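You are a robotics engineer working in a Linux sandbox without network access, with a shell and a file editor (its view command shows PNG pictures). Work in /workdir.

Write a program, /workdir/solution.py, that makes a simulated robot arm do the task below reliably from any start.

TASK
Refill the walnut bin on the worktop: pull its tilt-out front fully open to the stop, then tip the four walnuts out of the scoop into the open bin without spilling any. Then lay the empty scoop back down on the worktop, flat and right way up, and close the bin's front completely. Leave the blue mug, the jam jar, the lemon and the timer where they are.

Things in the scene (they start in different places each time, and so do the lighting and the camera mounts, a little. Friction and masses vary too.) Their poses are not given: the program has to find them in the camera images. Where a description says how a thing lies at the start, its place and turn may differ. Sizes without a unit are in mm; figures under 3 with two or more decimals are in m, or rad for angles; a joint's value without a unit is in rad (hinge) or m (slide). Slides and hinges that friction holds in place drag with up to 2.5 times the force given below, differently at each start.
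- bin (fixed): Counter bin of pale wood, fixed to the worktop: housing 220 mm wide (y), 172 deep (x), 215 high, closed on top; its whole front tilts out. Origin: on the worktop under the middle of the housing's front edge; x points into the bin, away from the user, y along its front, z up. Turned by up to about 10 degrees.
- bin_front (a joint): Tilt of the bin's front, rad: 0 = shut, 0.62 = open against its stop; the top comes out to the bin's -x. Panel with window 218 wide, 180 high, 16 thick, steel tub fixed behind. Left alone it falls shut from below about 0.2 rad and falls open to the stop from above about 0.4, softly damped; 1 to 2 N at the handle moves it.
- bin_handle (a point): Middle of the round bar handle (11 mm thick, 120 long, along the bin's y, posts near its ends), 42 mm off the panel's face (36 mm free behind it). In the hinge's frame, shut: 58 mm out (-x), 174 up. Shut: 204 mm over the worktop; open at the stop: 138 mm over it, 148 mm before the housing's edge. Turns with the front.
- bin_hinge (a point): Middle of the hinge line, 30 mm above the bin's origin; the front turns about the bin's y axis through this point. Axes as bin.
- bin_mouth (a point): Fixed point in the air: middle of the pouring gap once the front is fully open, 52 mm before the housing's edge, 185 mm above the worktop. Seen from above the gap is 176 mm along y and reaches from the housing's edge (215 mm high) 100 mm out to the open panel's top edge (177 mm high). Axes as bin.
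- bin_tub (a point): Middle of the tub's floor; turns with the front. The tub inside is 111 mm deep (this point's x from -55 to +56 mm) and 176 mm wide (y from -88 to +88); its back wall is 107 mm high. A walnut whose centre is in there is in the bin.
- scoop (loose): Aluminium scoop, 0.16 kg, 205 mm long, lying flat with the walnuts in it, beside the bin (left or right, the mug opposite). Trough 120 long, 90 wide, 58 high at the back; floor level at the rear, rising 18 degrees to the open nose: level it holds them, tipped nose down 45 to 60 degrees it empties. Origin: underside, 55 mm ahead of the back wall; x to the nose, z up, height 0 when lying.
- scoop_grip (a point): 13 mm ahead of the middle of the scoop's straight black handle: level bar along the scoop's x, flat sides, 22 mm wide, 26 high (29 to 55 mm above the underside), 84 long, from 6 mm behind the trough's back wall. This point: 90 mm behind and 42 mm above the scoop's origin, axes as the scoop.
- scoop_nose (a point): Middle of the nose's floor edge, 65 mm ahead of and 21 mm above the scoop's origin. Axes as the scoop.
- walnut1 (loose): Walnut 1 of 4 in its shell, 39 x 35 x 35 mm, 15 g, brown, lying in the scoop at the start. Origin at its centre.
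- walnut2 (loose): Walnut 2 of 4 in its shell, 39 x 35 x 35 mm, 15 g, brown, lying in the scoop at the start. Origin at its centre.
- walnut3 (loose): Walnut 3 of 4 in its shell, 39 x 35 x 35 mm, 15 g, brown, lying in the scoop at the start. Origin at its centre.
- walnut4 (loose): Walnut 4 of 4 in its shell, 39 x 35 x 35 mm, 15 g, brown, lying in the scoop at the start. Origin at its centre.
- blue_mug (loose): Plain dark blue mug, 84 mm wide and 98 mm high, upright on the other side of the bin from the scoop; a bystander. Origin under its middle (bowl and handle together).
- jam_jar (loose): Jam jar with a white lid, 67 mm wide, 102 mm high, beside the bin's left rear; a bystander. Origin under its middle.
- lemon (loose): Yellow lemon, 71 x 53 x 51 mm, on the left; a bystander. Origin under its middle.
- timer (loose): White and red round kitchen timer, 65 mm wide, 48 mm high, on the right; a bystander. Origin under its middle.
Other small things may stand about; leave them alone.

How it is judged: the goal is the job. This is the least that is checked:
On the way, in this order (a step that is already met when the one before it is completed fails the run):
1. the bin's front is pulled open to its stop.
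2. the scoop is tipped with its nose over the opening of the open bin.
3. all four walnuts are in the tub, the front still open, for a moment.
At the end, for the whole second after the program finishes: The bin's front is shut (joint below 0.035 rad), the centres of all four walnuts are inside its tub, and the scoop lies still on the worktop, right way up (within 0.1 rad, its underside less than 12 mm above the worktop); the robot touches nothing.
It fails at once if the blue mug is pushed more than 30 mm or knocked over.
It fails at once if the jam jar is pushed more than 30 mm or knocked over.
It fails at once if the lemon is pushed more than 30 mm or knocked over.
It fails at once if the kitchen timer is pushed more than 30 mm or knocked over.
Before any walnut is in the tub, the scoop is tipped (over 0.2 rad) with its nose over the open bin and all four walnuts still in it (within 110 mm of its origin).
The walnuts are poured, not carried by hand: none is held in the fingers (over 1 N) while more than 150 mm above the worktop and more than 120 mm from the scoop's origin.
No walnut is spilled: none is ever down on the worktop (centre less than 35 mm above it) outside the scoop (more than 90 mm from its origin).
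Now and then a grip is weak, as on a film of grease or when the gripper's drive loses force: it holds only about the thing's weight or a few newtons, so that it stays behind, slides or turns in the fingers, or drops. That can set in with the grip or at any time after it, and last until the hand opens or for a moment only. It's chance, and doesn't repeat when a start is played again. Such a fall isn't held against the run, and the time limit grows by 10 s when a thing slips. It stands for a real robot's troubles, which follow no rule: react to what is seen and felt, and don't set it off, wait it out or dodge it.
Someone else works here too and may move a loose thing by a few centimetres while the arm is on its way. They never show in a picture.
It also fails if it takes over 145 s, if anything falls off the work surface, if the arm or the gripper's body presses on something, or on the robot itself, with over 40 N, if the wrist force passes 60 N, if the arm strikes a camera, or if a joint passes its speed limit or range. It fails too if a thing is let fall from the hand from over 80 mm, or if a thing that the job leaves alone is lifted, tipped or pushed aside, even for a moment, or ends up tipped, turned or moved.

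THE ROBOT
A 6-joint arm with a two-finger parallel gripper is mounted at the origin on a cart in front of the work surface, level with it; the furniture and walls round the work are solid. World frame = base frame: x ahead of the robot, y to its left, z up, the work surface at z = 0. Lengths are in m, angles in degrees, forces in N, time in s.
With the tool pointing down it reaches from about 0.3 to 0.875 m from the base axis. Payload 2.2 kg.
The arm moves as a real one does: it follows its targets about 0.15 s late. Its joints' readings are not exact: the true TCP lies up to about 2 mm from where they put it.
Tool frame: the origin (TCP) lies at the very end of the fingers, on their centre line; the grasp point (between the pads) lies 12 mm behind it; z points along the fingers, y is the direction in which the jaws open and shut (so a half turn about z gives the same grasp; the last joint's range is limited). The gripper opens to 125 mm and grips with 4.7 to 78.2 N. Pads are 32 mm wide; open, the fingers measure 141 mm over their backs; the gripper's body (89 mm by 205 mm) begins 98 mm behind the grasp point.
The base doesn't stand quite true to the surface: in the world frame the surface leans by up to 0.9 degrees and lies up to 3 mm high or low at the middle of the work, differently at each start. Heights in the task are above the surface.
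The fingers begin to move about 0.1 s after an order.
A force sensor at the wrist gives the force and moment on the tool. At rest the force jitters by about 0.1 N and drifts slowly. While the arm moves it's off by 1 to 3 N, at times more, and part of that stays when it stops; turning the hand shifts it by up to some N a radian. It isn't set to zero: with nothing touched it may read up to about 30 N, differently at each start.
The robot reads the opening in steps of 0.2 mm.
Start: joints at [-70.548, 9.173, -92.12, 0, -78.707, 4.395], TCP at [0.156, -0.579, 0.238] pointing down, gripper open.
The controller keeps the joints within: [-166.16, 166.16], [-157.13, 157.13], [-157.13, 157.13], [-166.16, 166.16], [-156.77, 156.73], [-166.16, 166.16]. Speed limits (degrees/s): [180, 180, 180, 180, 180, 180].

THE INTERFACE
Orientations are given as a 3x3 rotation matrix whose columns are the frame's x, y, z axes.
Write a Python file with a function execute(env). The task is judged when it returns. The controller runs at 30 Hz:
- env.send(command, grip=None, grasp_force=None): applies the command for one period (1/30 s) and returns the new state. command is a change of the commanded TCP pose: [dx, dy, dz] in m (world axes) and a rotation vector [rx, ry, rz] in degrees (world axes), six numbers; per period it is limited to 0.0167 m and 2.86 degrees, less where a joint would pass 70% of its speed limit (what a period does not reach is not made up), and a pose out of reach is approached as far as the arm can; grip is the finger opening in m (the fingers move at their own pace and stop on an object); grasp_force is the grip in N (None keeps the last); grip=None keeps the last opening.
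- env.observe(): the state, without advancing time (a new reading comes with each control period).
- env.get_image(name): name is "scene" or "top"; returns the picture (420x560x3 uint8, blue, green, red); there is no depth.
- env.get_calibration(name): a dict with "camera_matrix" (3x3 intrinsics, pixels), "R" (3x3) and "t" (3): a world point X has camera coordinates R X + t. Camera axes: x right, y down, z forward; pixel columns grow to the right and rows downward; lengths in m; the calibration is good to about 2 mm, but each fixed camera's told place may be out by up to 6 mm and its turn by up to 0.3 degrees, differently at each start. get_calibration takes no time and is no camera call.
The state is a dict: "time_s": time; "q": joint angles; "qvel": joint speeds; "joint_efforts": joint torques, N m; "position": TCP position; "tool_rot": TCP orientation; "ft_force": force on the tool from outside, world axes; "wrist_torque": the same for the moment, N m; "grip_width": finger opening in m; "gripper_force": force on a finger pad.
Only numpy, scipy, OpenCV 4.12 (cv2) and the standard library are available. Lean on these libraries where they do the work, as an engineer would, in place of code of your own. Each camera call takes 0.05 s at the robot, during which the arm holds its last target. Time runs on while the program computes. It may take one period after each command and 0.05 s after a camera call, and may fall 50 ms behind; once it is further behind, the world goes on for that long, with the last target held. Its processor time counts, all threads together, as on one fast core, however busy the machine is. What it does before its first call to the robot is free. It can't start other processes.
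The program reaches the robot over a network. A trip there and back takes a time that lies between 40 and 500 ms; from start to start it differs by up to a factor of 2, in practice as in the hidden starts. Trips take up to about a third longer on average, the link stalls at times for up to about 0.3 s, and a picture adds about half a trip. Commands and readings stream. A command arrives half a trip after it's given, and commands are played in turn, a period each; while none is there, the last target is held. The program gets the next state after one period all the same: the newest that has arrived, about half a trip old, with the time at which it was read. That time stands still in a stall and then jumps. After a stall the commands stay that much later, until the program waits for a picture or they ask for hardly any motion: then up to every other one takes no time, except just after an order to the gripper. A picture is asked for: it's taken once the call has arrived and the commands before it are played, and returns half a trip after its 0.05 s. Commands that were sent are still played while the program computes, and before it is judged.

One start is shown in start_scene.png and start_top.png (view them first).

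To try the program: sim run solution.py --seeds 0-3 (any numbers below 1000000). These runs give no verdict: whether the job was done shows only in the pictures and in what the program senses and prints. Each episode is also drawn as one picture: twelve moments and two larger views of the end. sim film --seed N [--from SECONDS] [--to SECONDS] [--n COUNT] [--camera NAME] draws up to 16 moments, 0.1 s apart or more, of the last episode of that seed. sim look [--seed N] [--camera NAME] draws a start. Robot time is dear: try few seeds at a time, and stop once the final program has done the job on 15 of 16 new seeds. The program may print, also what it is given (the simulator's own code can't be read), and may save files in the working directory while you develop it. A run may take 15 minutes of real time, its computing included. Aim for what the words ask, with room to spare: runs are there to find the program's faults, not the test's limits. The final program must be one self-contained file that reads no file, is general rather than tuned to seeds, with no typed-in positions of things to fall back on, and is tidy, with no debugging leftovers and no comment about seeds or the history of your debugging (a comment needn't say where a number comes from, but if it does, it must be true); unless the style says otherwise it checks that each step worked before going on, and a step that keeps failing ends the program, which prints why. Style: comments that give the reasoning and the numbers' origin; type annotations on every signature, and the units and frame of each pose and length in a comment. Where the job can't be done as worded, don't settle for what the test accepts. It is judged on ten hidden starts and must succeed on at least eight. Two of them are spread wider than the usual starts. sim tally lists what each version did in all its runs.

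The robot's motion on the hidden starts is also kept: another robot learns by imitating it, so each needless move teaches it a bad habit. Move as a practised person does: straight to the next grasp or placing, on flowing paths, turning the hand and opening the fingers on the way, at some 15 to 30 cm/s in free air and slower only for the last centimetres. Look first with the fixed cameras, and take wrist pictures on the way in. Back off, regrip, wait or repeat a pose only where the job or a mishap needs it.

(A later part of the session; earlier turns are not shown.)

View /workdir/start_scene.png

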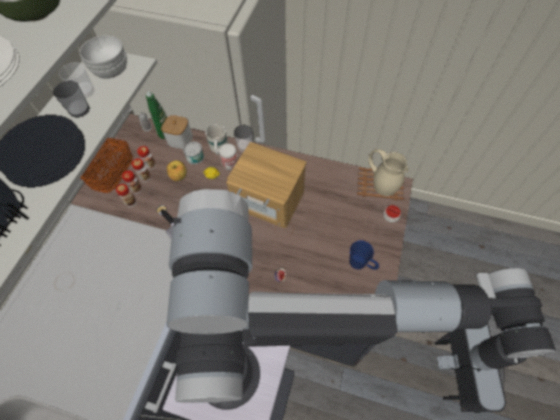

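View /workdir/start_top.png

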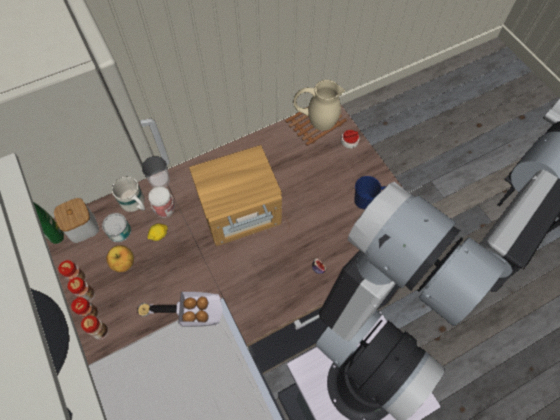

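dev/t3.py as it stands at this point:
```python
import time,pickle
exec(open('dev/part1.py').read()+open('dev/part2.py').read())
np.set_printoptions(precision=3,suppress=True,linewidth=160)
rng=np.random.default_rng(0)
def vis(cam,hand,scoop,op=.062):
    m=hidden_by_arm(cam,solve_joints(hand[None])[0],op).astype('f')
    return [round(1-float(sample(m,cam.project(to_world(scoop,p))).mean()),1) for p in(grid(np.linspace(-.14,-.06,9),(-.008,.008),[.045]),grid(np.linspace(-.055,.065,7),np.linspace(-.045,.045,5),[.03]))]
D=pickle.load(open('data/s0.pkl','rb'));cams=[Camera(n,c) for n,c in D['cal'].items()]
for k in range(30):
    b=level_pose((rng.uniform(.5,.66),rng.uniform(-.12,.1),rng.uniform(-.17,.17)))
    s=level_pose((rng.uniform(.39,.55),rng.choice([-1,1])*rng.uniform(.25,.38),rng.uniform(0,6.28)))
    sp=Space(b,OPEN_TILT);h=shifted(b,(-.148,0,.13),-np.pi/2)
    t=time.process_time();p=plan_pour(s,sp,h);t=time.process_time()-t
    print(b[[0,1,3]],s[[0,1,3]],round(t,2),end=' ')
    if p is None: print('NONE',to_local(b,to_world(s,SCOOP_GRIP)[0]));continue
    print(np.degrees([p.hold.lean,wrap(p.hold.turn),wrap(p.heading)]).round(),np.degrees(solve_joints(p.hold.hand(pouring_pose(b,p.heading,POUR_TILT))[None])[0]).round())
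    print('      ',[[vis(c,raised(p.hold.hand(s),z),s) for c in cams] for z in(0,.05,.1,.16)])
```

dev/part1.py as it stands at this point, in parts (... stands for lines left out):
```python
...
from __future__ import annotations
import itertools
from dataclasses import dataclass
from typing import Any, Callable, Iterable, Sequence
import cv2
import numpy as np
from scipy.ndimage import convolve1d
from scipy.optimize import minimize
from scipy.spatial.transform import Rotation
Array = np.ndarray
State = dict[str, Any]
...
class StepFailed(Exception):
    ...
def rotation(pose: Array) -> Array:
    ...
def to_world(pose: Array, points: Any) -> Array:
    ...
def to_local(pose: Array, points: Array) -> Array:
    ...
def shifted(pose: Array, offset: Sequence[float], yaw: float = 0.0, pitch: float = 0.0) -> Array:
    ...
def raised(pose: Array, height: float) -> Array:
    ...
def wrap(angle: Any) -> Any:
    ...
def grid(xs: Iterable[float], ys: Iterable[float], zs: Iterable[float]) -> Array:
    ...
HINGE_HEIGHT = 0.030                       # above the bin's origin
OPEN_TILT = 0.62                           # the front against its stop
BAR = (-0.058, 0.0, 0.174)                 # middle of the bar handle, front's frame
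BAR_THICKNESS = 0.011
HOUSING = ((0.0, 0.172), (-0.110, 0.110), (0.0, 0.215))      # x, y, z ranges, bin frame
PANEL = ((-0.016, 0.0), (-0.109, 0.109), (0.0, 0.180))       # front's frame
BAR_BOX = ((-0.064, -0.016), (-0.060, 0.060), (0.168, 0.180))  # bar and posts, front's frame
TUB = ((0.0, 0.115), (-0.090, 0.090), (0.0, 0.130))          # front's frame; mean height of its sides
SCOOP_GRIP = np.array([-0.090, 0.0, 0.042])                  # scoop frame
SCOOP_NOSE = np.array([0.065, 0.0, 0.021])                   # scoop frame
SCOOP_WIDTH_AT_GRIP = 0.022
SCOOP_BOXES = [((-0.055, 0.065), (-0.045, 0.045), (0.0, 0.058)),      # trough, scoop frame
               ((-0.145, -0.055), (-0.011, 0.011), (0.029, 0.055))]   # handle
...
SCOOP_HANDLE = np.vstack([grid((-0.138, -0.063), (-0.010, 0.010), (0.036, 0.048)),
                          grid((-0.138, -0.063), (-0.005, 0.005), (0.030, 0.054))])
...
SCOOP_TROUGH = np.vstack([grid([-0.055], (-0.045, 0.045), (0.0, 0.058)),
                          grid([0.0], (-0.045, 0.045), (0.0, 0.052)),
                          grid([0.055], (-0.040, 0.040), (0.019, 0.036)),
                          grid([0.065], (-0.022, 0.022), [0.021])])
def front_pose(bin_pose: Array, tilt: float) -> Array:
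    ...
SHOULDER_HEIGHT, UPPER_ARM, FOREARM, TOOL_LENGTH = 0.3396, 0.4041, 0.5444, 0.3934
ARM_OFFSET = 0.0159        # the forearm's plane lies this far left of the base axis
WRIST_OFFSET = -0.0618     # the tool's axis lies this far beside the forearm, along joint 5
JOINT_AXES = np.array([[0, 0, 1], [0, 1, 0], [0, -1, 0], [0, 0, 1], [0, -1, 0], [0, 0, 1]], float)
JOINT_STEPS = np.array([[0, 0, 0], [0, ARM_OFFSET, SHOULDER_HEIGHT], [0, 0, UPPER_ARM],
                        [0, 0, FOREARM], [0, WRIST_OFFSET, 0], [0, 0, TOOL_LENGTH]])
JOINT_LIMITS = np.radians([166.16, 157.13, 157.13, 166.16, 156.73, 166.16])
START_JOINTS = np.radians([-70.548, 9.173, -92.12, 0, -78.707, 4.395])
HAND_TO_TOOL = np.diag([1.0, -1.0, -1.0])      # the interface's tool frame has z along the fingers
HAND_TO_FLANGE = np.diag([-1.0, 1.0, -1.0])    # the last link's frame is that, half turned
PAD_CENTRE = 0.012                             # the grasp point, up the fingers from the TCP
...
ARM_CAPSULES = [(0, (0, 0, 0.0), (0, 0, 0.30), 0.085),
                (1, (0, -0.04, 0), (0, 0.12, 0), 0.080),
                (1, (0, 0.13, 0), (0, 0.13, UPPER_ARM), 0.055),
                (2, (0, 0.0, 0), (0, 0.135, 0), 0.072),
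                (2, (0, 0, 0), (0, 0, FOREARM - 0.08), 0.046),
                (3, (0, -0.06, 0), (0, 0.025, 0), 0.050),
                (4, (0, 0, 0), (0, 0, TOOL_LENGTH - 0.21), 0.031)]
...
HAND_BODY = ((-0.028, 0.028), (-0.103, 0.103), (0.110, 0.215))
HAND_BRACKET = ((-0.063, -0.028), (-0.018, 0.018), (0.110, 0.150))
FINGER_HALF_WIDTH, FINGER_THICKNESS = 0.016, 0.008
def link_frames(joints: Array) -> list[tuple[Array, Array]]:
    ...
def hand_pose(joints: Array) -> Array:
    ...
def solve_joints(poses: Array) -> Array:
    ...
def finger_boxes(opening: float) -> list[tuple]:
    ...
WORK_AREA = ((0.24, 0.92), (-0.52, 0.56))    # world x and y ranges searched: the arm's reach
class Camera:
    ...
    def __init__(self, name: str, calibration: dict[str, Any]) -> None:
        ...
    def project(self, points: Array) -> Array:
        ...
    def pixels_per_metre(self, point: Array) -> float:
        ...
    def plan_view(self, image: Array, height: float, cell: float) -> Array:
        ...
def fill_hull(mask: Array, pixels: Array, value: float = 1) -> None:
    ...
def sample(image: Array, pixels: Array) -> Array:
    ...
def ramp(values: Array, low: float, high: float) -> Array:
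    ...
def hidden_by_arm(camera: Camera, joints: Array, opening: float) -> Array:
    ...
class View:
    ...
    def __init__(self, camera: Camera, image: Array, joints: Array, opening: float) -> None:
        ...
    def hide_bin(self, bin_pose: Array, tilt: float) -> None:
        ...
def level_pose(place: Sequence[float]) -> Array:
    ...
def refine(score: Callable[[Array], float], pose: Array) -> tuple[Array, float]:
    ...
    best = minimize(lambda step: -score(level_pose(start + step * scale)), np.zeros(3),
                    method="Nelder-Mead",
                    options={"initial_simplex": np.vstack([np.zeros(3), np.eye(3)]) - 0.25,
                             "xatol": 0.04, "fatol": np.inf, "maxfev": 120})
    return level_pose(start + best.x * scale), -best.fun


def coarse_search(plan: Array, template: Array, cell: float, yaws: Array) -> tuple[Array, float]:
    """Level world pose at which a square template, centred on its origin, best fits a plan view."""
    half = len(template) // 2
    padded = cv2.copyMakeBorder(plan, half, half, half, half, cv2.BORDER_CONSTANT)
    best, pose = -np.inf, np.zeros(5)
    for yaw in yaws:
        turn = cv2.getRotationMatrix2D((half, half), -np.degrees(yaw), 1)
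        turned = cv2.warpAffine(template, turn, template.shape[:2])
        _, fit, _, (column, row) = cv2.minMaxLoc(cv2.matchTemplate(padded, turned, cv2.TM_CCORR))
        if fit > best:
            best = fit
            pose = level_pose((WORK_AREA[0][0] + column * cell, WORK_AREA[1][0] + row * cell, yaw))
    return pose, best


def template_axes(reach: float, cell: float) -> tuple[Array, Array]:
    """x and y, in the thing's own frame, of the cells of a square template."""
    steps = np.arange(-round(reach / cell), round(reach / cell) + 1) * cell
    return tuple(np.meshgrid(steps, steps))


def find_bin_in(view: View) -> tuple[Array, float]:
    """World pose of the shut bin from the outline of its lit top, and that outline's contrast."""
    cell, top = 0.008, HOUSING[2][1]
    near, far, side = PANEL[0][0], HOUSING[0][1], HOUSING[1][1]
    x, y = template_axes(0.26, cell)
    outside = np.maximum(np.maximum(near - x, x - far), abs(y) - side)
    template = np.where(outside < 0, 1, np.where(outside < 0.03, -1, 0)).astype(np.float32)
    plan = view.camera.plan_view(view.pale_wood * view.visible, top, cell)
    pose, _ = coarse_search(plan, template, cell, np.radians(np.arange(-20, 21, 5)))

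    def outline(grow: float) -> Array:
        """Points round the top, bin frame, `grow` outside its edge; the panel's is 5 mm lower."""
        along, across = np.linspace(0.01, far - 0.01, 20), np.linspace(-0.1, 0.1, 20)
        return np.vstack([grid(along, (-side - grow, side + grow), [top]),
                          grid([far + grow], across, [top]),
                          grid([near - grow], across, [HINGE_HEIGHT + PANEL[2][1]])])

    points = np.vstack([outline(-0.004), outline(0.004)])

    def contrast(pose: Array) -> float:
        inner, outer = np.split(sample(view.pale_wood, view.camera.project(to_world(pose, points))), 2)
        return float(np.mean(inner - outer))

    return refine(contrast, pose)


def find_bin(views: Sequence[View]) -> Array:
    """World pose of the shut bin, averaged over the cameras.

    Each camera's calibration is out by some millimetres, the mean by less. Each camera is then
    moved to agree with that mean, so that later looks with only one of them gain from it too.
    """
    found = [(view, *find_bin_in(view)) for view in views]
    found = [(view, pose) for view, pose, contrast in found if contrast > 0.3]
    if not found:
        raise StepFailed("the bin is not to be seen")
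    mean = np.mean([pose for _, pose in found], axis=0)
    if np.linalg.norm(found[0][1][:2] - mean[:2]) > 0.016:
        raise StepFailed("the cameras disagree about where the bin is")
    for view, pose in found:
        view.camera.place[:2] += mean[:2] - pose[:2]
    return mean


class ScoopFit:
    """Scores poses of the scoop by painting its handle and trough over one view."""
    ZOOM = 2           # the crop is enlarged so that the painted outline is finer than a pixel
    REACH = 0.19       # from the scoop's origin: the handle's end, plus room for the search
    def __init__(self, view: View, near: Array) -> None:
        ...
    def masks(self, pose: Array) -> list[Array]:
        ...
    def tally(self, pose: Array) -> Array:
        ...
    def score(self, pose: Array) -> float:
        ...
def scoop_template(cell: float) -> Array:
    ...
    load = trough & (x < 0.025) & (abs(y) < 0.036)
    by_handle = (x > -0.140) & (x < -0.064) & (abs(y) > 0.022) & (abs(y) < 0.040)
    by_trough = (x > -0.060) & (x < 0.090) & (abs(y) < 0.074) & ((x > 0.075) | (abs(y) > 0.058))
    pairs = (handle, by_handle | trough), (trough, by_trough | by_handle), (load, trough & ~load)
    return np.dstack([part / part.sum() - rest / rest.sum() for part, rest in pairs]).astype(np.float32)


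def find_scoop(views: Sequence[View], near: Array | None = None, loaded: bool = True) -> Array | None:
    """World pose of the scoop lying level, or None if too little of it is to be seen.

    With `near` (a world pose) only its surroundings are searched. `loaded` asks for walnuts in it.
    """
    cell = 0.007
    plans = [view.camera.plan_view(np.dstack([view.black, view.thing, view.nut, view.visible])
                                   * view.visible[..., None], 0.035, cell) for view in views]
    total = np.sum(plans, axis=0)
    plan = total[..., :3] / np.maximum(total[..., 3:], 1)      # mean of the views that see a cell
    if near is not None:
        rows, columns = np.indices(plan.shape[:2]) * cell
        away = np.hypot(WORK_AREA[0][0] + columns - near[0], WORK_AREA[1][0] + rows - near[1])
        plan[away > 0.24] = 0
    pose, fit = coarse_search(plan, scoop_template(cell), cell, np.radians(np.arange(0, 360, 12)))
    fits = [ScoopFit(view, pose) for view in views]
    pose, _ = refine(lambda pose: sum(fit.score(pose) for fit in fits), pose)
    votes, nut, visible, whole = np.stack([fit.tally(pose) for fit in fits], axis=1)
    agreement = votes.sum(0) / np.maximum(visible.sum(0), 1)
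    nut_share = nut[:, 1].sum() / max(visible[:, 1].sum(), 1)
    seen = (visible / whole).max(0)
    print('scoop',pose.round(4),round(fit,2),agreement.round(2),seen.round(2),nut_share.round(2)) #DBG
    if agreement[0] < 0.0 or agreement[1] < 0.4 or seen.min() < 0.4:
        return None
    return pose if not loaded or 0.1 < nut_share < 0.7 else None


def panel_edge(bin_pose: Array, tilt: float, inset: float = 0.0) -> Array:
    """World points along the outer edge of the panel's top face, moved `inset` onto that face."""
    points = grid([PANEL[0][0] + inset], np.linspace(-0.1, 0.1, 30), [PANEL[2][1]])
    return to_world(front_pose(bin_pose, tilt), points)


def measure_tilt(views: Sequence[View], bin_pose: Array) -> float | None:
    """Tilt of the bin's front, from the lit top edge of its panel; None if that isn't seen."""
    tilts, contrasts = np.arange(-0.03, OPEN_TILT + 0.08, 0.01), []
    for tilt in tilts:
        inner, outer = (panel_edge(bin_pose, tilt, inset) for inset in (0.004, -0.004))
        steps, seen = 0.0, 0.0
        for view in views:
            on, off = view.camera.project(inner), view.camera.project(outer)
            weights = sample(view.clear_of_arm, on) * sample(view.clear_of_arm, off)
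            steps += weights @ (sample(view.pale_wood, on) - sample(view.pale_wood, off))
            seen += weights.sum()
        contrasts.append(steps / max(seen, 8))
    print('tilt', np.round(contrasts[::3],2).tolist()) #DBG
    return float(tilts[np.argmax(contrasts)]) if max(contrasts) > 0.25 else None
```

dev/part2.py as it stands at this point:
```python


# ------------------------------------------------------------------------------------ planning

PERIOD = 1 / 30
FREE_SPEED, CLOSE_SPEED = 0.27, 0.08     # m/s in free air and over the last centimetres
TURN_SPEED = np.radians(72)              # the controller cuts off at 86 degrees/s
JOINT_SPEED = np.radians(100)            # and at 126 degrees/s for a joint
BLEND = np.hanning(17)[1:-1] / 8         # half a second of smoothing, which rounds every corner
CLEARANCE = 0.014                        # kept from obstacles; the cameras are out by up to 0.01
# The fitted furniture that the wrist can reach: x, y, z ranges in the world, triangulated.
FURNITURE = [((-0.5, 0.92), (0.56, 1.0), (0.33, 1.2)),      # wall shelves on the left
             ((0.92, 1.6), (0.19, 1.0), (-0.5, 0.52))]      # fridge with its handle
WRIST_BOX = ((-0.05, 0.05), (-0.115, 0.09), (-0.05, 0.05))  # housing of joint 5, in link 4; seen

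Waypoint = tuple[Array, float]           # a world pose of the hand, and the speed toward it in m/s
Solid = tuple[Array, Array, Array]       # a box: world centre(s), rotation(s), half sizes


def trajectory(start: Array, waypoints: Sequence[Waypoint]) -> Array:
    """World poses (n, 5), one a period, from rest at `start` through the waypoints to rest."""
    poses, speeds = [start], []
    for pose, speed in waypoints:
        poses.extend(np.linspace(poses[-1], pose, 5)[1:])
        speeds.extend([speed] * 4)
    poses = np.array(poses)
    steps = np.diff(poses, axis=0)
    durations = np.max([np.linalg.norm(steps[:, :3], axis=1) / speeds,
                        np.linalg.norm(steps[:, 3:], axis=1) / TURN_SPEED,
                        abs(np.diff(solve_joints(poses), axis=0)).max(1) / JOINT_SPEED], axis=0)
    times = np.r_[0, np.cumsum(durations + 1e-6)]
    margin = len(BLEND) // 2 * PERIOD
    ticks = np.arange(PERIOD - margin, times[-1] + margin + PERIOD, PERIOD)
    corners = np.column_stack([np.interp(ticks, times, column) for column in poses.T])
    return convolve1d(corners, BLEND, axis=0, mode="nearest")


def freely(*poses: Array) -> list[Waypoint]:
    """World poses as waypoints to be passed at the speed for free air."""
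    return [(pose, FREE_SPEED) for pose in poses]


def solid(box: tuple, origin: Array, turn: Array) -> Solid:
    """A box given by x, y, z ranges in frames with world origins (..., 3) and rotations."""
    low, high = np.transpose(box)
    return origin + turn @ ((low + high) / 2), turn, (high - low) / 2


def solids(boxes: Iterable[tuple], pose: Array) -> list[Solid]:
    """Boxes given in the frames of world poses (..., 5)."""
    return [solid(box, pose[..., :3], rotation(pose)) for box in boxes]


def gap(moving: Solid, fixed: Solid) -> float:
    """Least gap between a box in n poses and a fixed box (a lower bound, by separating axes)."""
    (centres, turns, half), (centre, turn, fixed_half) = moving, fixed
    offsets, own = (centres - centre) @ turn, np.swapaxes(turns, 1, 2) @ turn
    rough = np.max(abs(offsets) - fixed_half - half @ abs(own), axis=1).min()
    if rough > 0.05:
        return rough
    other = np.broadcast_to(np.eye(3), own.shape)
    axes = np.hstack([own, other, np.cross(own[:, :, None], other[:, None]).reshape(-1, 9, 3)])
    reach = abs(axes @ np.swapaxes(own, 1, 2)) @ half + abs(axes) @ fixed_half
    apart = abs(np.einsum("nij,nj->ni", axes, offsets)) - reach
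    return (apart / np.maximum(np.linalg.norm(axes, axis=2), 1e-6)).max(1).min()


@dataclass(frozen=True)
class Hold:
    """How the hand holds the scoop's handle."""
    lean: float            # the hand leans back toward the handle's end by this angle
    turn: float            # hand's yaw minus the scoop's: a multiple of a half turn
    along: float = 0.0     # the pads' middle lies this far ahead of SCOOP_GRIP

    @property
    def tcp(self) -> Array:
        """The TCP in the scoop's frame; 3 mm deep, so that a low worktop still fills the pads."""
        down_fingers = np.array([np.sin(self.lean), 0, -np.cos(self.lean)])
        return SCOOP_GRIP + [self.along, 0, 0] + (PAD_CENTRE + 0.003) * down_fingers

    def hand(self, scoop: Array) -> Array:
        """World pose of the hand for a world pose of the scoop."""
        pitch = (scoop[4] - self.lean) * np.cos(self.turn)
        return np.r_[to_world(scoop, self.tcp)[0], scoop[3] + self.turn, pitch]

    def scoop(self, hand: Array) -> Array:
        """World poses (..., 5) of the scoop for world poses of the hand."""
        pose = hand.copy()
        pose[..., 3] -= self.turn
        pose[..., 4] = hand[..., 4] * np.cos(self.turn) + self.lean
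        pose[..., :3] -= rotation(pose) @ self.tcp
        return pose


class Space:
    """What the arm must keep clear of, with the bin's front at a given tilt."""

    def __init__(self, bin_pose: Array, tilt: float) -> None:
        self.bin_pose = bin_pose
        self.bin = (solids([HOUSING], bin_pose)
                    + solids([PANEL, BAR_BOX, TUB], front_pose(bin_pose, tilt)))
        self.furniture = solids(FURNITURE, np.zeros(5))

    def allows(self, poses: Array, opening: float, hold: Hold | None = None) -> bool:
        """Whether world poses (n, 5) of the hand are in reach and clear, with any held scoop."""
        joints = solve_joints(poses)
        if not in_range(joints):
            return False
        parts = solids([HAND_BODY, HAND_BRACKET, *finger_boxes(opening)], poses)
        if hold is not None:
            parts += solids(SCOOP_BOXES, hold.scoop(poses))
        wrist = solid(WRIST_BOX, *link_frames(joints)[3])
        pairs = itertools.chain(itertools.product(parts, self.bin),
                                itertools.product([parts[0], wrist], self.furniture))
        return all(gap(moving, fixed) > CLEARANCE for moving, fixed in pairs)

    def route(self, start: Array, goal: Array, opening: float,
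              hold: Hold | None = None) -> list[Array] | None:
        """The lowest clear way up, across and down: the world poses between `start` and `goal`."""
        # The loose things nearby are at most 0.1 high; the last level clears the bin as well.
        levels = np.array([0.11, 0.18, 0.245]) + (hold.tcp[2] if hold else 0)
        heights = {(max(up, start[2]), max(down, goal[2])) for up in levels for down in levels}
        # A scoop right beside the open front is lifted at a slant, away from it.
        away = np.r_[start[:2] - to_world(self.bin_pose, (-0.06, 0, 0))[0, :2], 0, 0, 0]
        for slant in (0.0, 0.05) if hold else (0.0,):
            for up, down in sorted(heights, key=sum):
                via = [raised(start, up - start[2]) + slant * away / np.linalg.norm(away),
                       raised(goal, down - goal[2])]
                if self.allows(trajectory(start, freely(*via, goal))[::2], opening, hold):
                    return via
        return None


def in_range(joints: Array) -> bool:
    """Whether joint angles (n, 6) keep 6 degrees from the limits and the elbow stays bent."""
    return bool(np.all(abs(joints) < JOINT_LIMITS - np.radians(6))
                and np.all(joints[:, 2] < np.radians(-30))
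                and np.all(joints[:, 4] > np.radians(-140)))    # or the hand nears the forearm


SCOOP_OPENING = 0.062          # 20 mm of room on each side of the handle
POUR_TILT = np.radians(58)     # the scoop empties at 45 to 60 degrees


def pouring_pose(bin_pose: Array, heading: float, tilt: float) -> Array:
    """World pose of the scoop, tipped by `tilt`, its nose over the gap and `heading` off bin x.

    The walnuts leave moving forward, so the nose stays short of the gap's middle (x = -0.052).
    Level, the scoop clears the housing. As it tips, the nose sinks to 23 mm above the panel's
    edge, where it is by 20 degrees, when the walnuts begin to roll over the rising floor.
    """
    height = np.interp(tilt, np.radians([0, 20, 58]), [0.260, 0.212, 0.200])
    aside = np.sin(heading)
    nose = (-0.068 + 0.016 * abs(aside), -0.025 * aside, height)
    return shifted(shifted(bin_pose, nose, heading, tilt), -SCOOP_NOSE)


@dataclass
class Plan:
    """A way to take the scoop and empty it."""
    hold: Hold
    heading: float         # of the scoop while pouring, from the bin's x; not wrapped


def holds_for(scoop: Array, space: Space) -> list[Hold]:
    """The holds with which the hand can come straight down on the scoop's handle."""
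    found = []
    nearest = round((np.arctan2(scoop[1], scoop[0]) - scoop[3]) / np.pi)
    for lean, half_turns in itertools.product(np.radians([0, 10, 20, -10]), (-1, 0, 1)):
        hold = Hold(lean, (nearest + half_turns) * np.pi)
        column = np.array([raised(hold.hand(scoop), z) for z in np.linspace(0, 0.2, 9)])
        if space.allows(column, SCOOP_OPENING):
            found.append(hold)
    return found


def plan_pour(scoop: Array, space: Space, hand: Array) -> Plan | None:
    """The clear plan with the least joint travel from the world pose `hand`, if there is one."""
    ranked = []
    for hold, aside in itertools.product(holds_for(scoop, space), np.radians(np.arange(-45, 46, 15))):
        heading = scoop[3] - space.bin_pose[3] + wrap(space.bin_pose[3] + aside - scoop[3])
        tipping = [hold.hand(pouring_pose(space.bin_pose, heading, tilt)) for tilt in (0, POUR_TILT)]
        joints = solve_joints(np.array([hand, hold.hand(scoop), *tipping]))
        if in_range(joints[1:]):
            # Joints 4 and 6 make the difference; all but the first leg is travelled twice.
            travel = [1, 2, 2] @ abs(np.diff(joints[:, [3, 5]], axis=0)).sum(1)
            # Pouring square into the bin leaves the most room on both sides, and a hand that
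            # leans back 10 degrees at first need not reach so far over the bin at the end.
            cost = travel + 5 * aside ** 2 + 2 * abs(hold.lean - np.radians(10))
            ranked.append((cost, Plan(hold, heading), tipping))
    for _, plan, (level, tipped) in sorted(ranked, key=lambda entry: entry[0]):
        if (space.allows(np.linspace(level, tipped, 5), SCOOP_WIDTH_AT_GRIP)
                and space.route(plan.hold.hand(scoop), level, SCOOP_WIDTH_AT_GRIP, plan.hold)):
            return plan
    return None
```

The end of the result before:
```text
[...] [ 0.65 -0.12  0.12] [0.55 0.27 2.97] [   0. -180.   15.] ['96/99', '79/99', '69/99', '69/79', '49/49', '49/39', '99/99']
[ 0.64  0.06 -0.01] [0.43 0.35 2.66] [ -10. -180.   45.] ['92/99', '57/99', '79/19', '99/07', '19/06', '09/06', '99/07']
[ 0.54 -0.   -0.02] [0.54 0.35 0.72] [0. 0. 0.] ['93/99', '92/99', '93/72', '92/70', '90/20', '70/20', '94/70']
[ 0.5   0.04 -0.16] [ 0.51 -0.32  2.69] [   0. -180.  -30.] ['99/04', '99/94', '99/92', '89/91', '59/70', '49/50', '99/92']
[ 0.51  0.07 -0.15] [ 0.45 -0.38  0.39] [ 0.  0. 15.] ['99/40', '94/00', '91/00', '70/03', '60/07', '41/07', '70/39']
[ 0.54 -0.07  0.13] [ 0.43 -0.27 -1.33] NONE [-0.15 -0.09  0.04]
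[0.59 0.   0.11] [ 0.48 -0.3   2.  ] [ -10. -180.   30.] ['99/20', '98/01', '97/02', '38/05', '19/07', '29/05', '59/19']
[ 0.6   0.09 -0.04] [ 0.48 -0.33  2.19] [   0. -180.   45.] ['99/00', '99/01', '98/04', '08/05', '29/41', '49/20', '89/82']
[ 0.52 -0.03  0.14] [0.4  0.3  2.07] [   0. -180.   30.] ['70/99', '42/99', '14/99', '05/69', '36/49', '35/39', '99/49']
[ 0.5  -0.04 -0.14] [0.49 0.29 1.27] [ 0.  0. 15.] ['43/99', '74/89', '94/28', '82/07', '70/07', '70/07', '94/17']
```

```bash
cd /workdir; python3 - <<'E'
s=open('dev/part1.py').read()
s=s.replace("    print('tilt', np.round(contrasts[::3],2).tolist()) #DBG\n","    print('tilt', tilts[np.argmax(contrasts)].round(2), round(float(max(contrasts)),2)) #DBG\n")
a=s.index("def coarse_search(");b=s.index("def template_axes")
s=s[:a]+'''def coarse_search(plan: Array, template: Array, cell: float, yaws: Array,
                  allowed: Array | None = None) -> Array:
    """Level world pose at which a square template, centred on its origin, best fits a plan view."""
    half = len(template) // 2
    padded = cv2.copyMakeBorder(plan, half, half, half, half, cv2.BORDER_CONSTANT)
    best, pose = -np.inf, np.zeros(5)
    for yaw in yaws:
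        turn = cv2.getRotationMatrix2D((half, half), -np.degrees(yaw), 1)
        fits = cv2.matchTemplate(padded, cv2.warpAffine(template, turn, template.shape[:2]),
                                 cv2.TM_CCORR)
        _, fit, _, (column, row) = cv2.minMaxLoc(fits, allowed)
        if fit > best:
            best = fit
            pose = level_pose((WORK_AREA[0][0] + column * cell, WORK_AREA[1][0] + row * cell, yaw))
    return pose


'''+s[b:]
s=s.replace("pose, _ = coarse_search(plan, template, cell","pose = coarse_search(plan, template, cell")
a=s.index("def find_scoop(");b=s.index("def panel_edge")
s=s[:a]+'''@dataclass
class Sighting:
    """The scoop as seen lying level on the worktop."""
    pose: Array            # world
    loaded: bool           # whether any walnut is in it


def find_scoop(views: Sequence[View], near: Array | None = None) -> Sighting | None:
    """The scoop anywhere, or within 7 cm and 36 degrees of the world pose `near`; else None."""
    cell = 0.007
    total = sum(view.camera.plan_view(np.dstack([view.black, view.thing, view.nut, view.visible])
                                      * view.visible[..., None], 0.035, cell) for view in views)
    plan = total[..., :3] / np.maximum(total[..., 3:], 1)      # mean of the views that see a cell
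    yaws, allowed = np.radians(np.arange(-180, 180, 12)), None
    if near is not None:
        rows, columns = np.indices(plan.shape[:2]) * cell
        away = np.hypot(WORK_AREA[0][0] + columns - near[0], WORK_AREA[1][0] + rows - near[1])
        yaws, allowed = near[3] + np.radians(np.arange(-36, 37, 9)), np.uint8(away < 0.07)
    guesses = [coarse_search(plan, scoop_template(cell), cell, yaws, allowed)]
    fits = [ScoopFit(view, guesses[0] if near is None else near) for view in views]

    def score(pose: Array) -> float:
        return sum(fit.score(pose) for fit in fits)

    # The template can be misled where the arm hides much, so the last known pose competes too.
    guesses += [] if near is None else [near]
    pose, _ = max((refine(score, guess) for guess in guesses), key=lambda found: found[1])
    votes, nut, visible, whole = np.stack([fit.tally(pose) for fit in fits], axis=1)
    agreement = votes.sum(0) / np.maximum(visible.sum(0), 1)       # -1 to 1; handle, trough
    seen = (visible / np.maximum(whole, 1)).max(0)
    nut_share = nut[:, 1].sum() / max(visible[:, 1].sum(), 1)
    print('scoop',[v.camera.name for v in views],pose[[0,1,3]].round(4),agreement.round(2),seen.round(2),nut_share.round(3)) #DBG
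    if agreement[0] < 0.1 or agreement[1] < 0.5 or seen.min() < 0.25 or seen.sum() < 0.9:
        return None
    # Four walnuts cover about a quarter of the trough's outline, and so one about 6 %.
    return Sighting(pose, bool(nut_share > 0.02))


'''+s[b:]
s=s.replace("REACH = 0.19       #","REACH = 0.21       #")
s+='''

def tub_bottom(bin_pose: Array) -> Array:
    """World points where walnuts come to rest in the open tub: the corner of floor and panel."""
    points = grid((0.028, 0.038), np.linspace(-0.075, 0.075, 31), [0.028])
    return to_world(front_pose(bin_pose, OPEN_TILT), points)


def walnuts_show_in_tub(views: Sequence[View], bin_pose: Array) -> bool:
    """Whether the bottom of the open tub, bare steel when empty, shows the walnuts' colour."""
    nut, seen = 0.0, 0.0
    for view in views:
        pixels = view.camera.project(tub_bottom(bin_pose))
        weights = sample(view.clear_of_arm, pixels)
        nut, seen = nut + weights @ sample(view.nut, pixels), seen + weights.sum()
    print('tub',round(float(nut/max(seen,1)),2),round(float(seen))) #DBG
    return nut > 0.15 * seen


def is_bare(views: Sequence[View], points: Array, scoop: Array) -> Array:
    """For each world point (n, 3), whether a view shows there only worktop, or the scoop itself."""
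    bare = np.zeros(len(points), bool)
    for view in views:
        worktop = (1 - view.thing) * (1 - view.black)
        for box in SCOOP_BOXES:
            grown = grid(*(np.array(box) + [-0.008, 0.008]))
            fill_hull(worktop, view.camera.project(to_world(scoop, grown)))
        bare |= sample(worktop * view.visible, view.camera.project(points)) > 0.4
    return bare
'''
open('dev/part1.py','w').write(s)
s=open('dev/part2.py').read()
s=s.replace("    along: float = 0.0     # the pads' middle lies this far ahead of SCOOP_GRIP\n","").replace("SCOOP_GRIP + [self.along, 0, 0] + ","SCOOP_GRIP + ")
s=s.replace('''tilt: float) -> None:
        self.bin_pose = bin_pose
''','''tilt: float, clearance: float = CLEARANCE) -> None:
        self.bin_pose, self.clearance = bin_pose, clearance
''').replace("> CLEARANCE for","> self.clearance for")
s+='''

def plan_clearing(scoop: Array, bin_pose: Array, views: Sequence[View],
                  hand: Array) -> tuple[Hold, Array] | None:
    """How to slide a scoop out from under where the front will open: a hold and a world pose.

    The new place is the nearest one that is reached over bare worktop and from which the scoop
    can be poured with room to spare.
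    """
    shut, opened = Space(bin_pose, 0.0), Space(bin_pose, OPEN_TILT, 2 * CLEARANCE)
    holds = sorted(holds_for(scoop, shut), key=lambda hold: abs(hold.hand(scoop)[3:] - hand[3:]).sum())
    footprint = np.vstack([grid(np.linspace(-0.07, 0.08, 9), np.linspace(-0.06, 0.06, 7), [0]),
                           grid(np.linspace(-0.16, -0.08, 5), np.linspace(-0.04, 0.04, 5), [0])])
    shifts = grid(np.linspace(-0.12, 0.12, 9), np.linspace(-0.12, 0.12, 9), np.radians([0, -30, 30]))
    shifts = shifts[np.argsort(np.linalg.norm(shifts * [1, 1, 0.1], axis=1), kind="stable")]
    ways = np.array([np.linspace(scoop, scoop + level_pose(shift), 5)[1:] for shift in shifts])
    bare = is_bare(views, to_world(ways, footprint).reshape(-1, 3), scoop).reshape(len(ways), -1)
    for way in ways[bare.all(1)]:
        for hold in holds:
            if shut.allows(np.array([hold.hand(pose) for pose in way]), SCOOP_OPENING, hold):
                if plan_pour(way[-1], opened, hand):
                    return hold, way[-1]
                break
    return None
'''
open('dev/part2.py','w').write(s)
E
cat > dev/part3.py <<'E'


# ------------------------------------------------------------------------------------ the robot

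class Interrupted(Exception):
    """A motion was cut short by something felt; the message says what."""


class Robot:
    """Streams poses to the arm and watches the readings, which come up to half a second late."""

    def __init__(self, env: Any) -> None:
        self.env = env
        self.cameras = [Camera(name, env.get_calibration(name)) for name in ("scene", "top")]
        # Commands are changes of the controller's target, which begins at the stated start
        # joints; the first readings sag up to a centimetre from it.
        self.target = hand_pose(START_JOINTS)      # world pose of the hand, as last commanded
        self.opening, self.grip_force = 0.125, 20.0
        self.states: list[State] = [env.observe()]

    @property
    def state(self) -> State:
        """The newest reading."""
        return self.states[-1]

    def step(self, pose: Array) -> None:
        """Command a world pose of the hand for one period."""
        turn = Rotation.from_matrix(rotation(pose) @ rotation(self.target).T)
        command = np.r_[pose[:3] - self.target[:3], turn.as_rotvec(degrees=True)]
        state = self.env.send(command, self.opening, self.grip_force)
        self.target = pose
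        if state["time_s"] > self.state["time_s"]:
            self.states.append(state)

    def collision(self) -> str | None:
        """Complain of a sudden load. The sensor's zero wanders, so it is taken from 1 s before."""
        before = self.states[max(len(self.states) - 30, 0)]["ft_force"]
        rise = np.linalg.norm(self.state["ft_force"] - before)
        return "the hand ran into something" if rise > 28 else None

    def follow(self, poses: Array, guard: Callable[[], str | None] | None = None) -> None:
        """Play world poses, one a period; if the guard complains, brake and raise Interrupted."""
        for index, pose in enumerate(poses):
            self.step(pose)
            trouble = guard() if guard else None
            if trouble:
                for ahead in np.cumsum(np.linspace(0.8, 0.2, 4)):
                    self.step(np.array([np.interp(index + ahead, np.arange(len(poses)), column)
                                        for column in poses.T]))
                raise Interrupted(trouble)

    def move(self, waypoints: Sequence[Waypoint],
             guard: Callable[[], str | None] | None = None) -> None:
        """Flow through the waypoints to a stop."""
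        self.follow(trajectory(self.target, waypoints), guard)

    def hold_still(self, seconds: float) -> None:
        """Keep the target for a time."""
        for _ in range(round(seconds / PERIOD)):
            self.step(self.target)

    def catch_up(self, within: float = 0.003) -> None:
        """Hold until the readings show the TCP within a distance of its target, or for 1.5 s."""
        for _ in range(45):
            if np.linalg.norm(self.state["position"] - self.target[:3]) < within:
                return
            self.step(self.target)

    def grip(self, opening: float, force: float | None = None, wait: float = 0.0) -> None:
        """Order a finger opening and force, and stay put for `wait` while the fingers move."""
        self.opening, self.grip_force = opening, force or self.grip_force
        self.hold_still(wait)

    def wrist_load(self, count: int = 4) -> tuple[float, float]:
        """Mean of the last readings of the moment about the hand's y (N m) and the downward force."""
        states = self.states[-count:]
        return (float(np.mean([-s["tool_rot"][:, 1] @ s["wrist_torque"] for s in states])),
                float(np.mean([-s["ft_force"][2] for s in states])))

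    def look(self, cameras: Iterable[Camera] | None = None) -> list[View]:
        """Pictures from the given cameras, or from both. Each stops the arm for a round trip."""
        views = []
        for camera in cameras or self.cameras:
            image = self.env.get_image(camera.name)
            self.states.append(self.env.observe())
            views.append(View(camera, image, np.radians(self.state["q"]), self.state["grip_width"]))
        return views

    def viewpoint(self, poses: Array, subjects: Sequence[Array],
                  enough: float) -> tuple[int, list[Camera]]:
        """Where on a path of world poses to stop for a look, and with which cameras.

        That is the last pose at which the arm leaves the share `enough` of each subject (a set of
        world points) in sight, or else the best pose. One camera is used if it sees enough alone.
        """
        best = -1.0, 0, self.cameras
        for index in range(len(poses) - 1, -1, -2):
            joints = solve_joints(poses[index, None])[0]
            masks = [hidden_by_arm(camera, joints, self.opening) for camera in self.cameras]
            shares = np.array([[1 - sample(np.float32(mask), camera.project(points)).mean()
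                                for points in subjects]
                               for camera, mask in zip(self.cameras, masks)])
            alone, together = shares.min(1), shares.max(0).min()
            if together >= enough:
                return index, [self.cameras[alone.argmax()]] if alone.max() >= enough else self.cameras
            best = max(best, (together, index, self.cameras), key=lambda entry: entry[0])
        return best[1:]


# ------------------------------------------------------------------------------------ the job

ATTEMPTS = 4
BAR_FORCE, SCOOP_FORCE = 6.0, 60.0     # the bar is pinched lightly, so that it can slide and turn
# Points on the handle and in the trough (scoop frame) that a look at the scoop should show.
SCOOP_SUBJECTS = [grid(np.linspace(-0.14, -0.06, 9), (-0.008, 0.008), [0.045]),
                  grid(np.linspace(-0.055, 0.065, 7), np.linspace(-0.045, 0.045, 5), [0.03])]


def scoop_subjects(scoop: Array) -> list[Array]:
    """SCOOP_SUBJECTS as world points, for a world pose of the scoop."""
    return [to_world(scoop, points) for points in SCOOP_SUBJECTS]


class Job:
    """The steps of the task, each with its check, and what is known of the scene between them."""

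    def __init__(self, env: Any) -> None:
        self.robot = Robot(env)
        self.views = self.robot.look()             # the latest pictures
        self.bin = find_bin(self.views)            # world pose
        self.tilt = 0.0                            # of the front, as last left or seen
        for view in self.views:
            view.hide_bin(self.bin, self.tilt)
        seen = find_scoop(self.views)
        # World pose of the scoop; None while the arm hides it, as its start pose may.
        self.scoop = seen.pose if seen and seen.loaded else None

    def run(self) -> None:
        """Do the whole job."""
        for _ in range(ATTEMPTS + 2):
            try:
                if self.tilt < 0.5:
                    self.open_front()
                if self.empty_scoop():
                    break
            except Interrupted as trouble:
                print(f"Trying again: {trouble}")
        else:
            raise StepFailed("the walnuts could not be poured in several attempts")
        self.shut_front()

    # ---- shared moves

    def look(self, cameras: Iterable[Camera] | None = None) -> None:
        """Take new pictures, and note a front that isn't where it was left."""
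        self.views = self.robot.look(cameras)
        tilt = measure_tilt(self.views, self.bin)
        if tilt is not None and abs(tilt - self.tilt) > 0.07:
            self.tilt = tilt
        for view in self.views:
            view.hide_bin(self.bin, self.tilt)

    def way_to(self, goal: Array, hold: Hold | None = None) -> list[Array]:
        """World poses that lead from the hand's to `goal`, clear of the bin and the furniture."""
        for clearance in (CLEARANCE, 0.004, -0.02):     # less only to get out of a close spot
            via = Space(self.bin, self.tilt, clearance).route(self.robot.target, goal,
                                                              self.robot.opening, hold)
            if via:
                return via
        raise StepFailed("there is no clear way for the arm")

    def bar(self, tilt: float) -> Array:
        """World place of the middle of the bar at a tilt of the front."""
        return to_world(front_pose(self.bin, tilt), BAR)[0]

    def at_bar(self, tilt: float, out: float, down: float, yaw: float) -> Array:
        """World pose of the upright hand, its TCP `out` before the bar and `down` below it."""
        return np.r_[self.bar(tilt) + rotation(self.bin) @ [-out, 0, -down], yaw, 0]

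    def search_scoop(self) -> Sighting:
        """Find the scoop anywhere; if the arm hides it, from above the bar, between both sides."""
        for attempt in range(ATTEMPTS):
            if attempt:
                perch = raised(self.at_bar(OPEN_TILT, 0.0, 0.0, self.bin[3]), 0.07 + 0.04 * attempt)
                self.robot.move(freely(*self.way_to(perch), perch))
            self.look()
            seen = find_scoop(self.views)
            if seen:
                self.scoop = seen.pose
                return seen
        raise StepFailed("the scoop is not to be seen lying on the worktop")

    # ---- the front

    def pinch_bar(self, approach: Sequence[Waypoint], pose: Array) -> None:
        """Come down astride the bar to a world pose of the hand and close the fingers on it."""
        # At this opening the 8 mm finger passes through the middle of the 36 mm behind the bar.
        self.robot.grip(0.040)
        self.robot.move([*approach, (raised(pose, 0.035), FREE_SPEED), (pose, CLOSE_SPEED)],
                        self.robot.collision)
        self.robot.grip(0.0, BAR_FORCE, wait=0.25)

    def open_front(self) -> None:
        """Pull the front along its arc to the stop and let go; the next look checks its tilt."""
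        robot = self.robot
        if self.scoop is not None:
            self.make_room()
        yaw = min(self.bin[3] + np.array([-0.5, 0.5]) * np.pi, key=lambda y: abs(y - robot.target[3]))
        # 2 mm outward: if the estimate is off, the finger had better meet the bar than the panel.
        pose = self.at_bar(max(self.tilt, 0.0), 0.002, PAD_CENTRE + 0.003, yaw)
        try:
            self.pinch_bar(freely(*self.way_to(raised(pose, 0.05))), pose)
            if self.scoop is None:
                self.look(robot.cameras[:1])       # the arm now leaves the right side in sight
                seen = find_scoop(self.views)
                self.scoop = seen.pose if seen and seen.loaded else None
                if self.scoop is not None and not self.can_pour():
                    raise Interrupted("the scoop lies where the front will open")
            # The last 3 mm press the front against its stop; the arm yields at some 2 N a mm.
            robot.move([(self.at_bar(tilt, 0.003, PAD_CENTRE + 0.003, yaw), 0.12)
                        for tilt in np.linspace(self.tilt, OPEN_TILT, 9)[1:]], robot.collision)
            width = robot.state["grip_width"]
        except Interrupted:
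            robot.grip(0.030)
            robot.move(freely(raised(robot.target, 0.07)))
            self.look()
            raise
        robot.grip(0.028, wait=0.2)                # any wider and a finger would touch the panel
        self.tilt = OPEN_TILT
        robot.move([(raised(robot.target, 0.04), 0.15)]) if False else None
        if abs(width - BAR_THICKNESS) > 0.006:
            robot.move(freely(raised(robot.target, 0.12)))
            self.look()
            raise Interrupted("the bar was not between the fingers")

    def shut_front(self) -> None:
        """Push the bar along its arc with closed fingers, draw back, and see the front shut."""
        robot = self.robot
        for _ in range(ATTEMPTS):
            before, *arc = self.pushing_poses()
            away = raised(arc[-1], 0.04) + np.r_[rotation(self.bin) @ [-0.06, 0, 0], 0, 0]
            via = self.way_to(before) if np.linalg.norm(before[:3] - robot.target[:3]) > 0.01 else []
            try:
                robot.move(freely(*via, before) + [(pose, 0.11) for pose in arc], robot.collision)
            except Interrupted as trouble:
                print(f"While shutting the front: {trouble}")
            robot.move(freely(away))
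            _, cameras = robot.viewpoint(away[None], [panel_edge(self.bin, 0.0)], 0.3)
            tilt = measure_tilt(robot.look(cameras), self.bin)
            tilt = measure_tilt(robot.look(), self.bin) if tilt is None else tilt
            if tilt is not None and tilt < 0.035:
                return
            self.tilt = OPEN_TILT if tilt is None else tilt
        raise StepFailed("the front does not shut")

    def pushing_poses(self) -> list[Array]:
        """World poses of the hand for shutting the front: 25 mm before the bar, then its arc."""
        # Closed fingers can push at any yaw, so the hand turns only to spare the last joint.
        azimuth = np.arctan2(self.bin[1], self.bin[0])
        yaw = np.clip(self.robot.target[3], azimuth - np.radians(130), azimuth + np.radians(130))
        turned = yaw - self.bin[3]
        touch = (BAR_THICKNESS / 2 + FINGER_HALF_WIDTH * abs(np.cos(turned))
                 + FINGER_THICKNESS * abs(np.sin(turned)))
        # The push ends 2 mm short; the front's own weight holds it shut from 0.2 rad.
        return [self.at_bar(self.tilt, touch + 0.025, 0.022, yaw),
                *(self.at_bar(tilt, touch + 0.002, 0.022, yaw) for tilt in np.linspace(self.tilt, 0, 9))]

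    # ---- the scoop

    def can_pour(self) -> bool:
        """Whether the scoop, where it lies, can be taken and poured once the front is open."""
        return plan_pour(self.scoop, Space(self.bin, OPEN_TILT), self.robot.target) is not None

    def make_room(self) -> None:
        """With the front still shut, slide the scoop aside if the open front would block it."""
        if self.can_pour():
            return
        clearing = plan_clearing(self.scoop, self.bin, self.views, self.robot.target)
        if clearing is None:
            raise StepFailed("the scoop lies under the open front and there is no free place for it")
        hold, place = clearing
        self.approach_scoop(hold)
        if not Space(self.bin, 0.0, 0.004).allows(hold.hand(self.scoop)[None], SCOOP_OPENING):
            raise Interrupted("the scoop has been moved too close to the bin")
        self.take_scoop(hold)
        self.lay_down([raised(hold.hand(place), 0.015)], hold.hand(place))
        self.scoop = place

    def approach_scoop(self, hold: Hold) -> None:
        """Go toward the scoop and look again from as near as it can be seen: it may have moved."""
        robot, grasp = self.robot, hold.hand(self.scoop)
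        via = self.way_to(grasp)
        path = trajectory(robot.target, freely(*via, grasp))
        near = np.flatnonzero((np.linalg.norm(path[:, :3] - grasp[:3], axis=1) < 0.25)
                              & (path[:, 2] > grasp[2] + 0.055))
        index, cameras = robot.viewpoint(path[near], scoop_subjects(self.scoop), 0.5)
        stop = path[near[index]]
        self.leave([via[0], stop] if near[index] > 10 else [stop], SCOOP_OPENING)
        self.look(cameras)
        seen = find_scoop(self.views, self.scoop)
        if seen is None:
            self.search_scoop()
            raise Interrupted("the scoop was not where it had been")
        self.scoop = seen.pose

    def leave(self, poses: Sequence[Array], opening: float) -> None:
        """Flow through world poses, setting the fingers once they are 5 cm up and free."""
        robot = self.robot
        path = trajectory(robot.target, freely(*poses))
        free = np.argmax(np.linalg.norm(path[:, :3] - path[0, :3], axis=1) > 0.05)
        robot.follow(path[:free])
        robot.grip(opening)
        robot.follow(path[free:])

    def take_scoop(self, hold: Hold) -> None:
        """Grip the handle and lift it 15 mm, where the wrist must feel the scoop's weight."""
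        robot, grasp = self.robot, hold.hand(self.scoop)
        above = raised(grasp, 0.04)
        across = np.linalg.norm(robot.target[:2] - grasp[:2])
        via = [raised(grasp, min(robot.target[2] - grasp[2], 0.07))] if across < 0.06 else self.way_to(above)
        try:
            robot.move(freely(*via, above) + [(grasp, CLOSE_SPEED)], robot.collision)
            robot.grip(0.0, SCOOP_FORCE, wait=0.3)
            free = [s for s in robot.states[-30:] if s["gripper_force"] < 1][-8:]
            robot.move([(raised(grasp, 0.015), 0.06)])
            robot.catch_up(0.004)
            moment, weight = robot.wrist_load()
            moment -= np.mean([-s["tool_rot"][:, 1] @ s["wrist_torque"] for s in free])
            weight -= np.mean([-s["ft_force"][2] for s in free])
            moment *= np.cos(hold.turn)
            print('heft', round(moment, 3), round(weight, 2), robot.state['grip_width'], robot.state['gripper_force']) #DBG
            if self.slipping() or moment < 0.05:
                robot.move([(grasp, CLOSE_SPEED)])
                raise Interrupted("the scoop did not come up firmly")
        except Interrupted:
            robot.grip(SCOOP_OPENING, wait=0.2)
            robot.move(freely(raised(robot.target, 0.06)))
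            raise

    def slipping(self) -> str | None:
        """Complain if the fingers no longer have the handle firmly between them."""
        state = self.robot.state
        if abs(state["grip_width"] - SCOOP_WIDTH_AT_GRIP) > 0.004:
            return "the handle is not between the fingers"
        return "the grip has gone weak" if state["gripper_force"] < 10 else None

    def lay_down(self, via: Sequence[Array], place: Array) -> None:
        """Carry the scoop through world poses of the hand to `place` and let go of it there."""
        robot = self.robot
        robot.move(freely(*via, raised(place, 0.015)) + [(place, 0.05)])
        robot.grip(SCOOP_OPENING, wait=0.25)

    def empty_scoop(self) -> bool:
        """Take the scoop, pour, lay it back, and tell whether the walnuts are now in the tub."""
        robot = self.robot
        if self.scoop is None:
            self.leave([raised(robot.target, 0.09)], SCOOP_OPENING)
            self.search_scoop()
        space = Space(self.bin, OPEN_TILT)
        plan = plan_pour(self.scoop, space, robot.target)
        if plan:
            expected = self.scoop
            self.approach_scoop(plan.hold)
            if self.tilt < 0.5:
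                raise Interrupted("the front is not open")
            if np.linalg.norm((self.scoop - expected) * [1, 1, 0, 0.1, 0]) > 0.008:
                plan = plan_pour(self.scoop, space, robot.target)
        plan = plan or plan_pour(self.scoop, Space(self.bin, OPEN_TILT, 0.005), robot.target)
        if plan is None:
            self.leave([raised(robot.target, 0.05)], 0.0)
            self.shut_front()
            self.tilt = 0.0
            raise Interrupted("the scoop now lies under the open front")
        print('plan', np.degrees([plan.hold.lean, wrap(plan.hold.turn), wrap(plan.heading)]).round()) #DBG
        hold, grasp = plan.hold, plan.hold.hand(self.scoop)
        level, *tipping = (hold.hand(pouring_pose(self.bin, plan.heading, tilt))
                           for tilt in np.linspace(0, POUR_TILT, 7))
        via = space.route(grasp, level, SCOOP_WIDTH_AT_GRIP, hold) or self.way_to(level, hold)
        self.take_scoop(hold)
        mark('carry') #DBG
        robot.move(freely(*via) + [(pose, 0.10) for pose in tipping])
        robot.hold_still(0.5)
        mark('back') #DBG
        self.lay_down([*tipping[-2::-1], *via[::-1]], grasp)
        mark('laid') #DBG

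        before = self.pushing_poses()[0]
        robot.opening, opening = 0.0, robot.opening
        via = self.way_to(before)
        path = trajectory(robot.target, freely(*via, before))
        near = np.flatnonzero(np.linalg.norm(path[:, :3] - grasp[:3], axis=1) > 0.1)
        index, cameras = robot.viewpoint(path[near], [*scoop_subjects(self.scoop), tub_bottom(self.bin)], 0.6)
        robot.opening = opening
        self.leave([via[0], path[near[index]]], 0.0)
        self.look(cameras)
        seen = find_scoop(self.views, self.scoop) or self.search_scoop()
        self.scoop = seen.pose
        if not seen.loaded and not walnuts_show_in_tub(self.views, self.bin):
            raise StepFailed("the scoop is empty, but no walnuts show in the tub")
        return not seen.loaded


def execute(env: Any) -> None:
    """Entry point: do the job, or say why it could not be done."""
    try:
        Job(env).run()
        print("Done: the bin is refilled and shut, and the scoop is back on the worktop.")
    except StepFailed as failure:
        print(f"Stopped: {failure}.")
E
cat dev/part[123].py dev/wrapper.py > dev/try.py; sim run dev/try.py --seeds 3,5,8
```

```text
seed 3: ran (2.77 s, 0.16 s of it while the program computed)
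  peaks (forces smoothed over 0.04 s; joint_speed as a share of its limit): {'wrist_N': 0.83, 'joint_speed': 0.0}
  printed:
    key 245832
    scoop ['scene', 'top'] [0.511  0.2435 1.0546] [0.74 0.93] [1. 1.] 0.251
    Traceback (most recent call last):
      File "/workdir/dev/try.py", line 1157, in execute
        try: _execute(_Env(env))
             ~~~~~~~~^^^^^^^^^^^
      File "/workdir/dev/try.py", line 1133, in execute
        Job(env).run()
        ~~~~~~~~~~~~^^
      File "/workdir/dev/try.py", line 870, in run
        self.open_front()
        ~~~~~~~~~~~~~~~^^
      File "/workdir/dev/try.py", line 934, in open_front
        self.make_room()
        ~~~~~~~~~~~~~~^^
      File "/workdir/dev/try.py", line 1005, in make_room
        clearing = plan_clearing(self.scoop, self.bin, self.views, self.robot.target)
      File "/workdir/dev/try.py", line 720, in plan_clearing
        bare = is_bare(views, to_world(ways, footprint).reshape(-1, 3), scoop).reshape(len(ways), -1)
               ~~~~~~~^^^^^^^^^^^^^^^^^^^^^^^^^^^^^^^^^^^^^^^^^^^^^^^^^^^^^^^^
      File "/workdir/dev/try.py", line 508, in is_bare
        bare |= sample(worktop * view.visible, view.camera.project(points)) > 0.4
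                ~~~~~~^^^^^^^^^^^^^^^^^^^^^^^^^^^^^^^^^^^^^^^^^^^^^^^^^^^^^
      File "/workdir/dev/try.py", line 230, in sample
        return cv2.remap(image, pixels[None].astype(np.float32), None, cv2.INTER_LINEAR)[0]
               ~~~~~~~~~^^^^^^^^^^^^^^^^^^^^^^^^^^^^^^^^^^^^^^^^^^^^^^^^^^^^^^^^^^^^^^^^
    cv2.error: OpenCV(4.12.0) /io/opencv/modules/imgproc/src/imgwarp.cpp:1713: error: (-215:Assertion failed) dst.cols < SHRT_MAX && dst.rows < SHRT_MAX && src.cols < SHRT_MAX && src.rows < SHRT_MAX in function 'remap'
    
seed 5: ran (29.57 s, 0.41 s of it while the program computed)
  peaks (forces smoothed over 0.04 s; joint_speed as a share of its limit): {'wrist_N': 17.95, 'joint_speed': 0.47}
  printed:
    key 247408
    scoop ['scene', 'top'] [0.7025 0.4415 2.6268] [-0.54  0.36] [1. 1.] 0.372
    tilt 0.02 0.58
    scoop ['scene'] [ 0.4079 -0.3907  3.0292] [0.41 0.9 ] [1. 1.] 0.286
    tilt 0.57 0.0
    scoop ['scene'] [ 0.4082 -0.391   3.0278] [0.42 0.91] [0.91 1.  ] 0.284
    plan [ 10.   0. -15.]
    heft 0.245 2.22 0.021866999999999998 59.910938143730164
    tilt 0.6 0.87
    scoop ['top'] [ 0.408  -0.394   3.0873] [0.55 0.97] [1. 1.] 0.0
    tub 0.36 44
    tilt -0.01 0.87
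    Done: the bin is refilled and shut, and the scoop is back on the worktop.
seed 8: ran (28.31 s, 0.33 s of it while the program computed)
  peaks (forces smoothed over 0.04 s; joint_speed as a share of its limit): {'wrist_N': 17.35, 'joint_speed': 0.47}
  printed:
    key 254067
    scoop ['scene', 'top'] [ 0.5268 -0.2806  1.4131] [0.53 0.81] [1. 1.] 0.227
    tilt 0.58 0.06
    scoop ['scene'] [ 0.5303 -0.2773  1.4047] [0.61 0.72] [0.59 0.6 ] 0.111
    plan [   0. -180.   30.]
    heft 0.162 2.24 0.021866999999999998 59.97188687324524
    tilt 0.61 0.96
    scoop ['top'] [ 0.5339 -0.2826  1.3937] [0.6 0.9] [1.   0.99] 0.0
    tub 0.25 44
    tilt 0.0 0.64
    Done: the bin is refilled and shut, and the scoop is back on the worktop.
seed 5 drawn, picture: /workdir/pics/film_17_5.png
seed 8 drawn, picture: /workdir/pics/film_17_8.png
3 run
```

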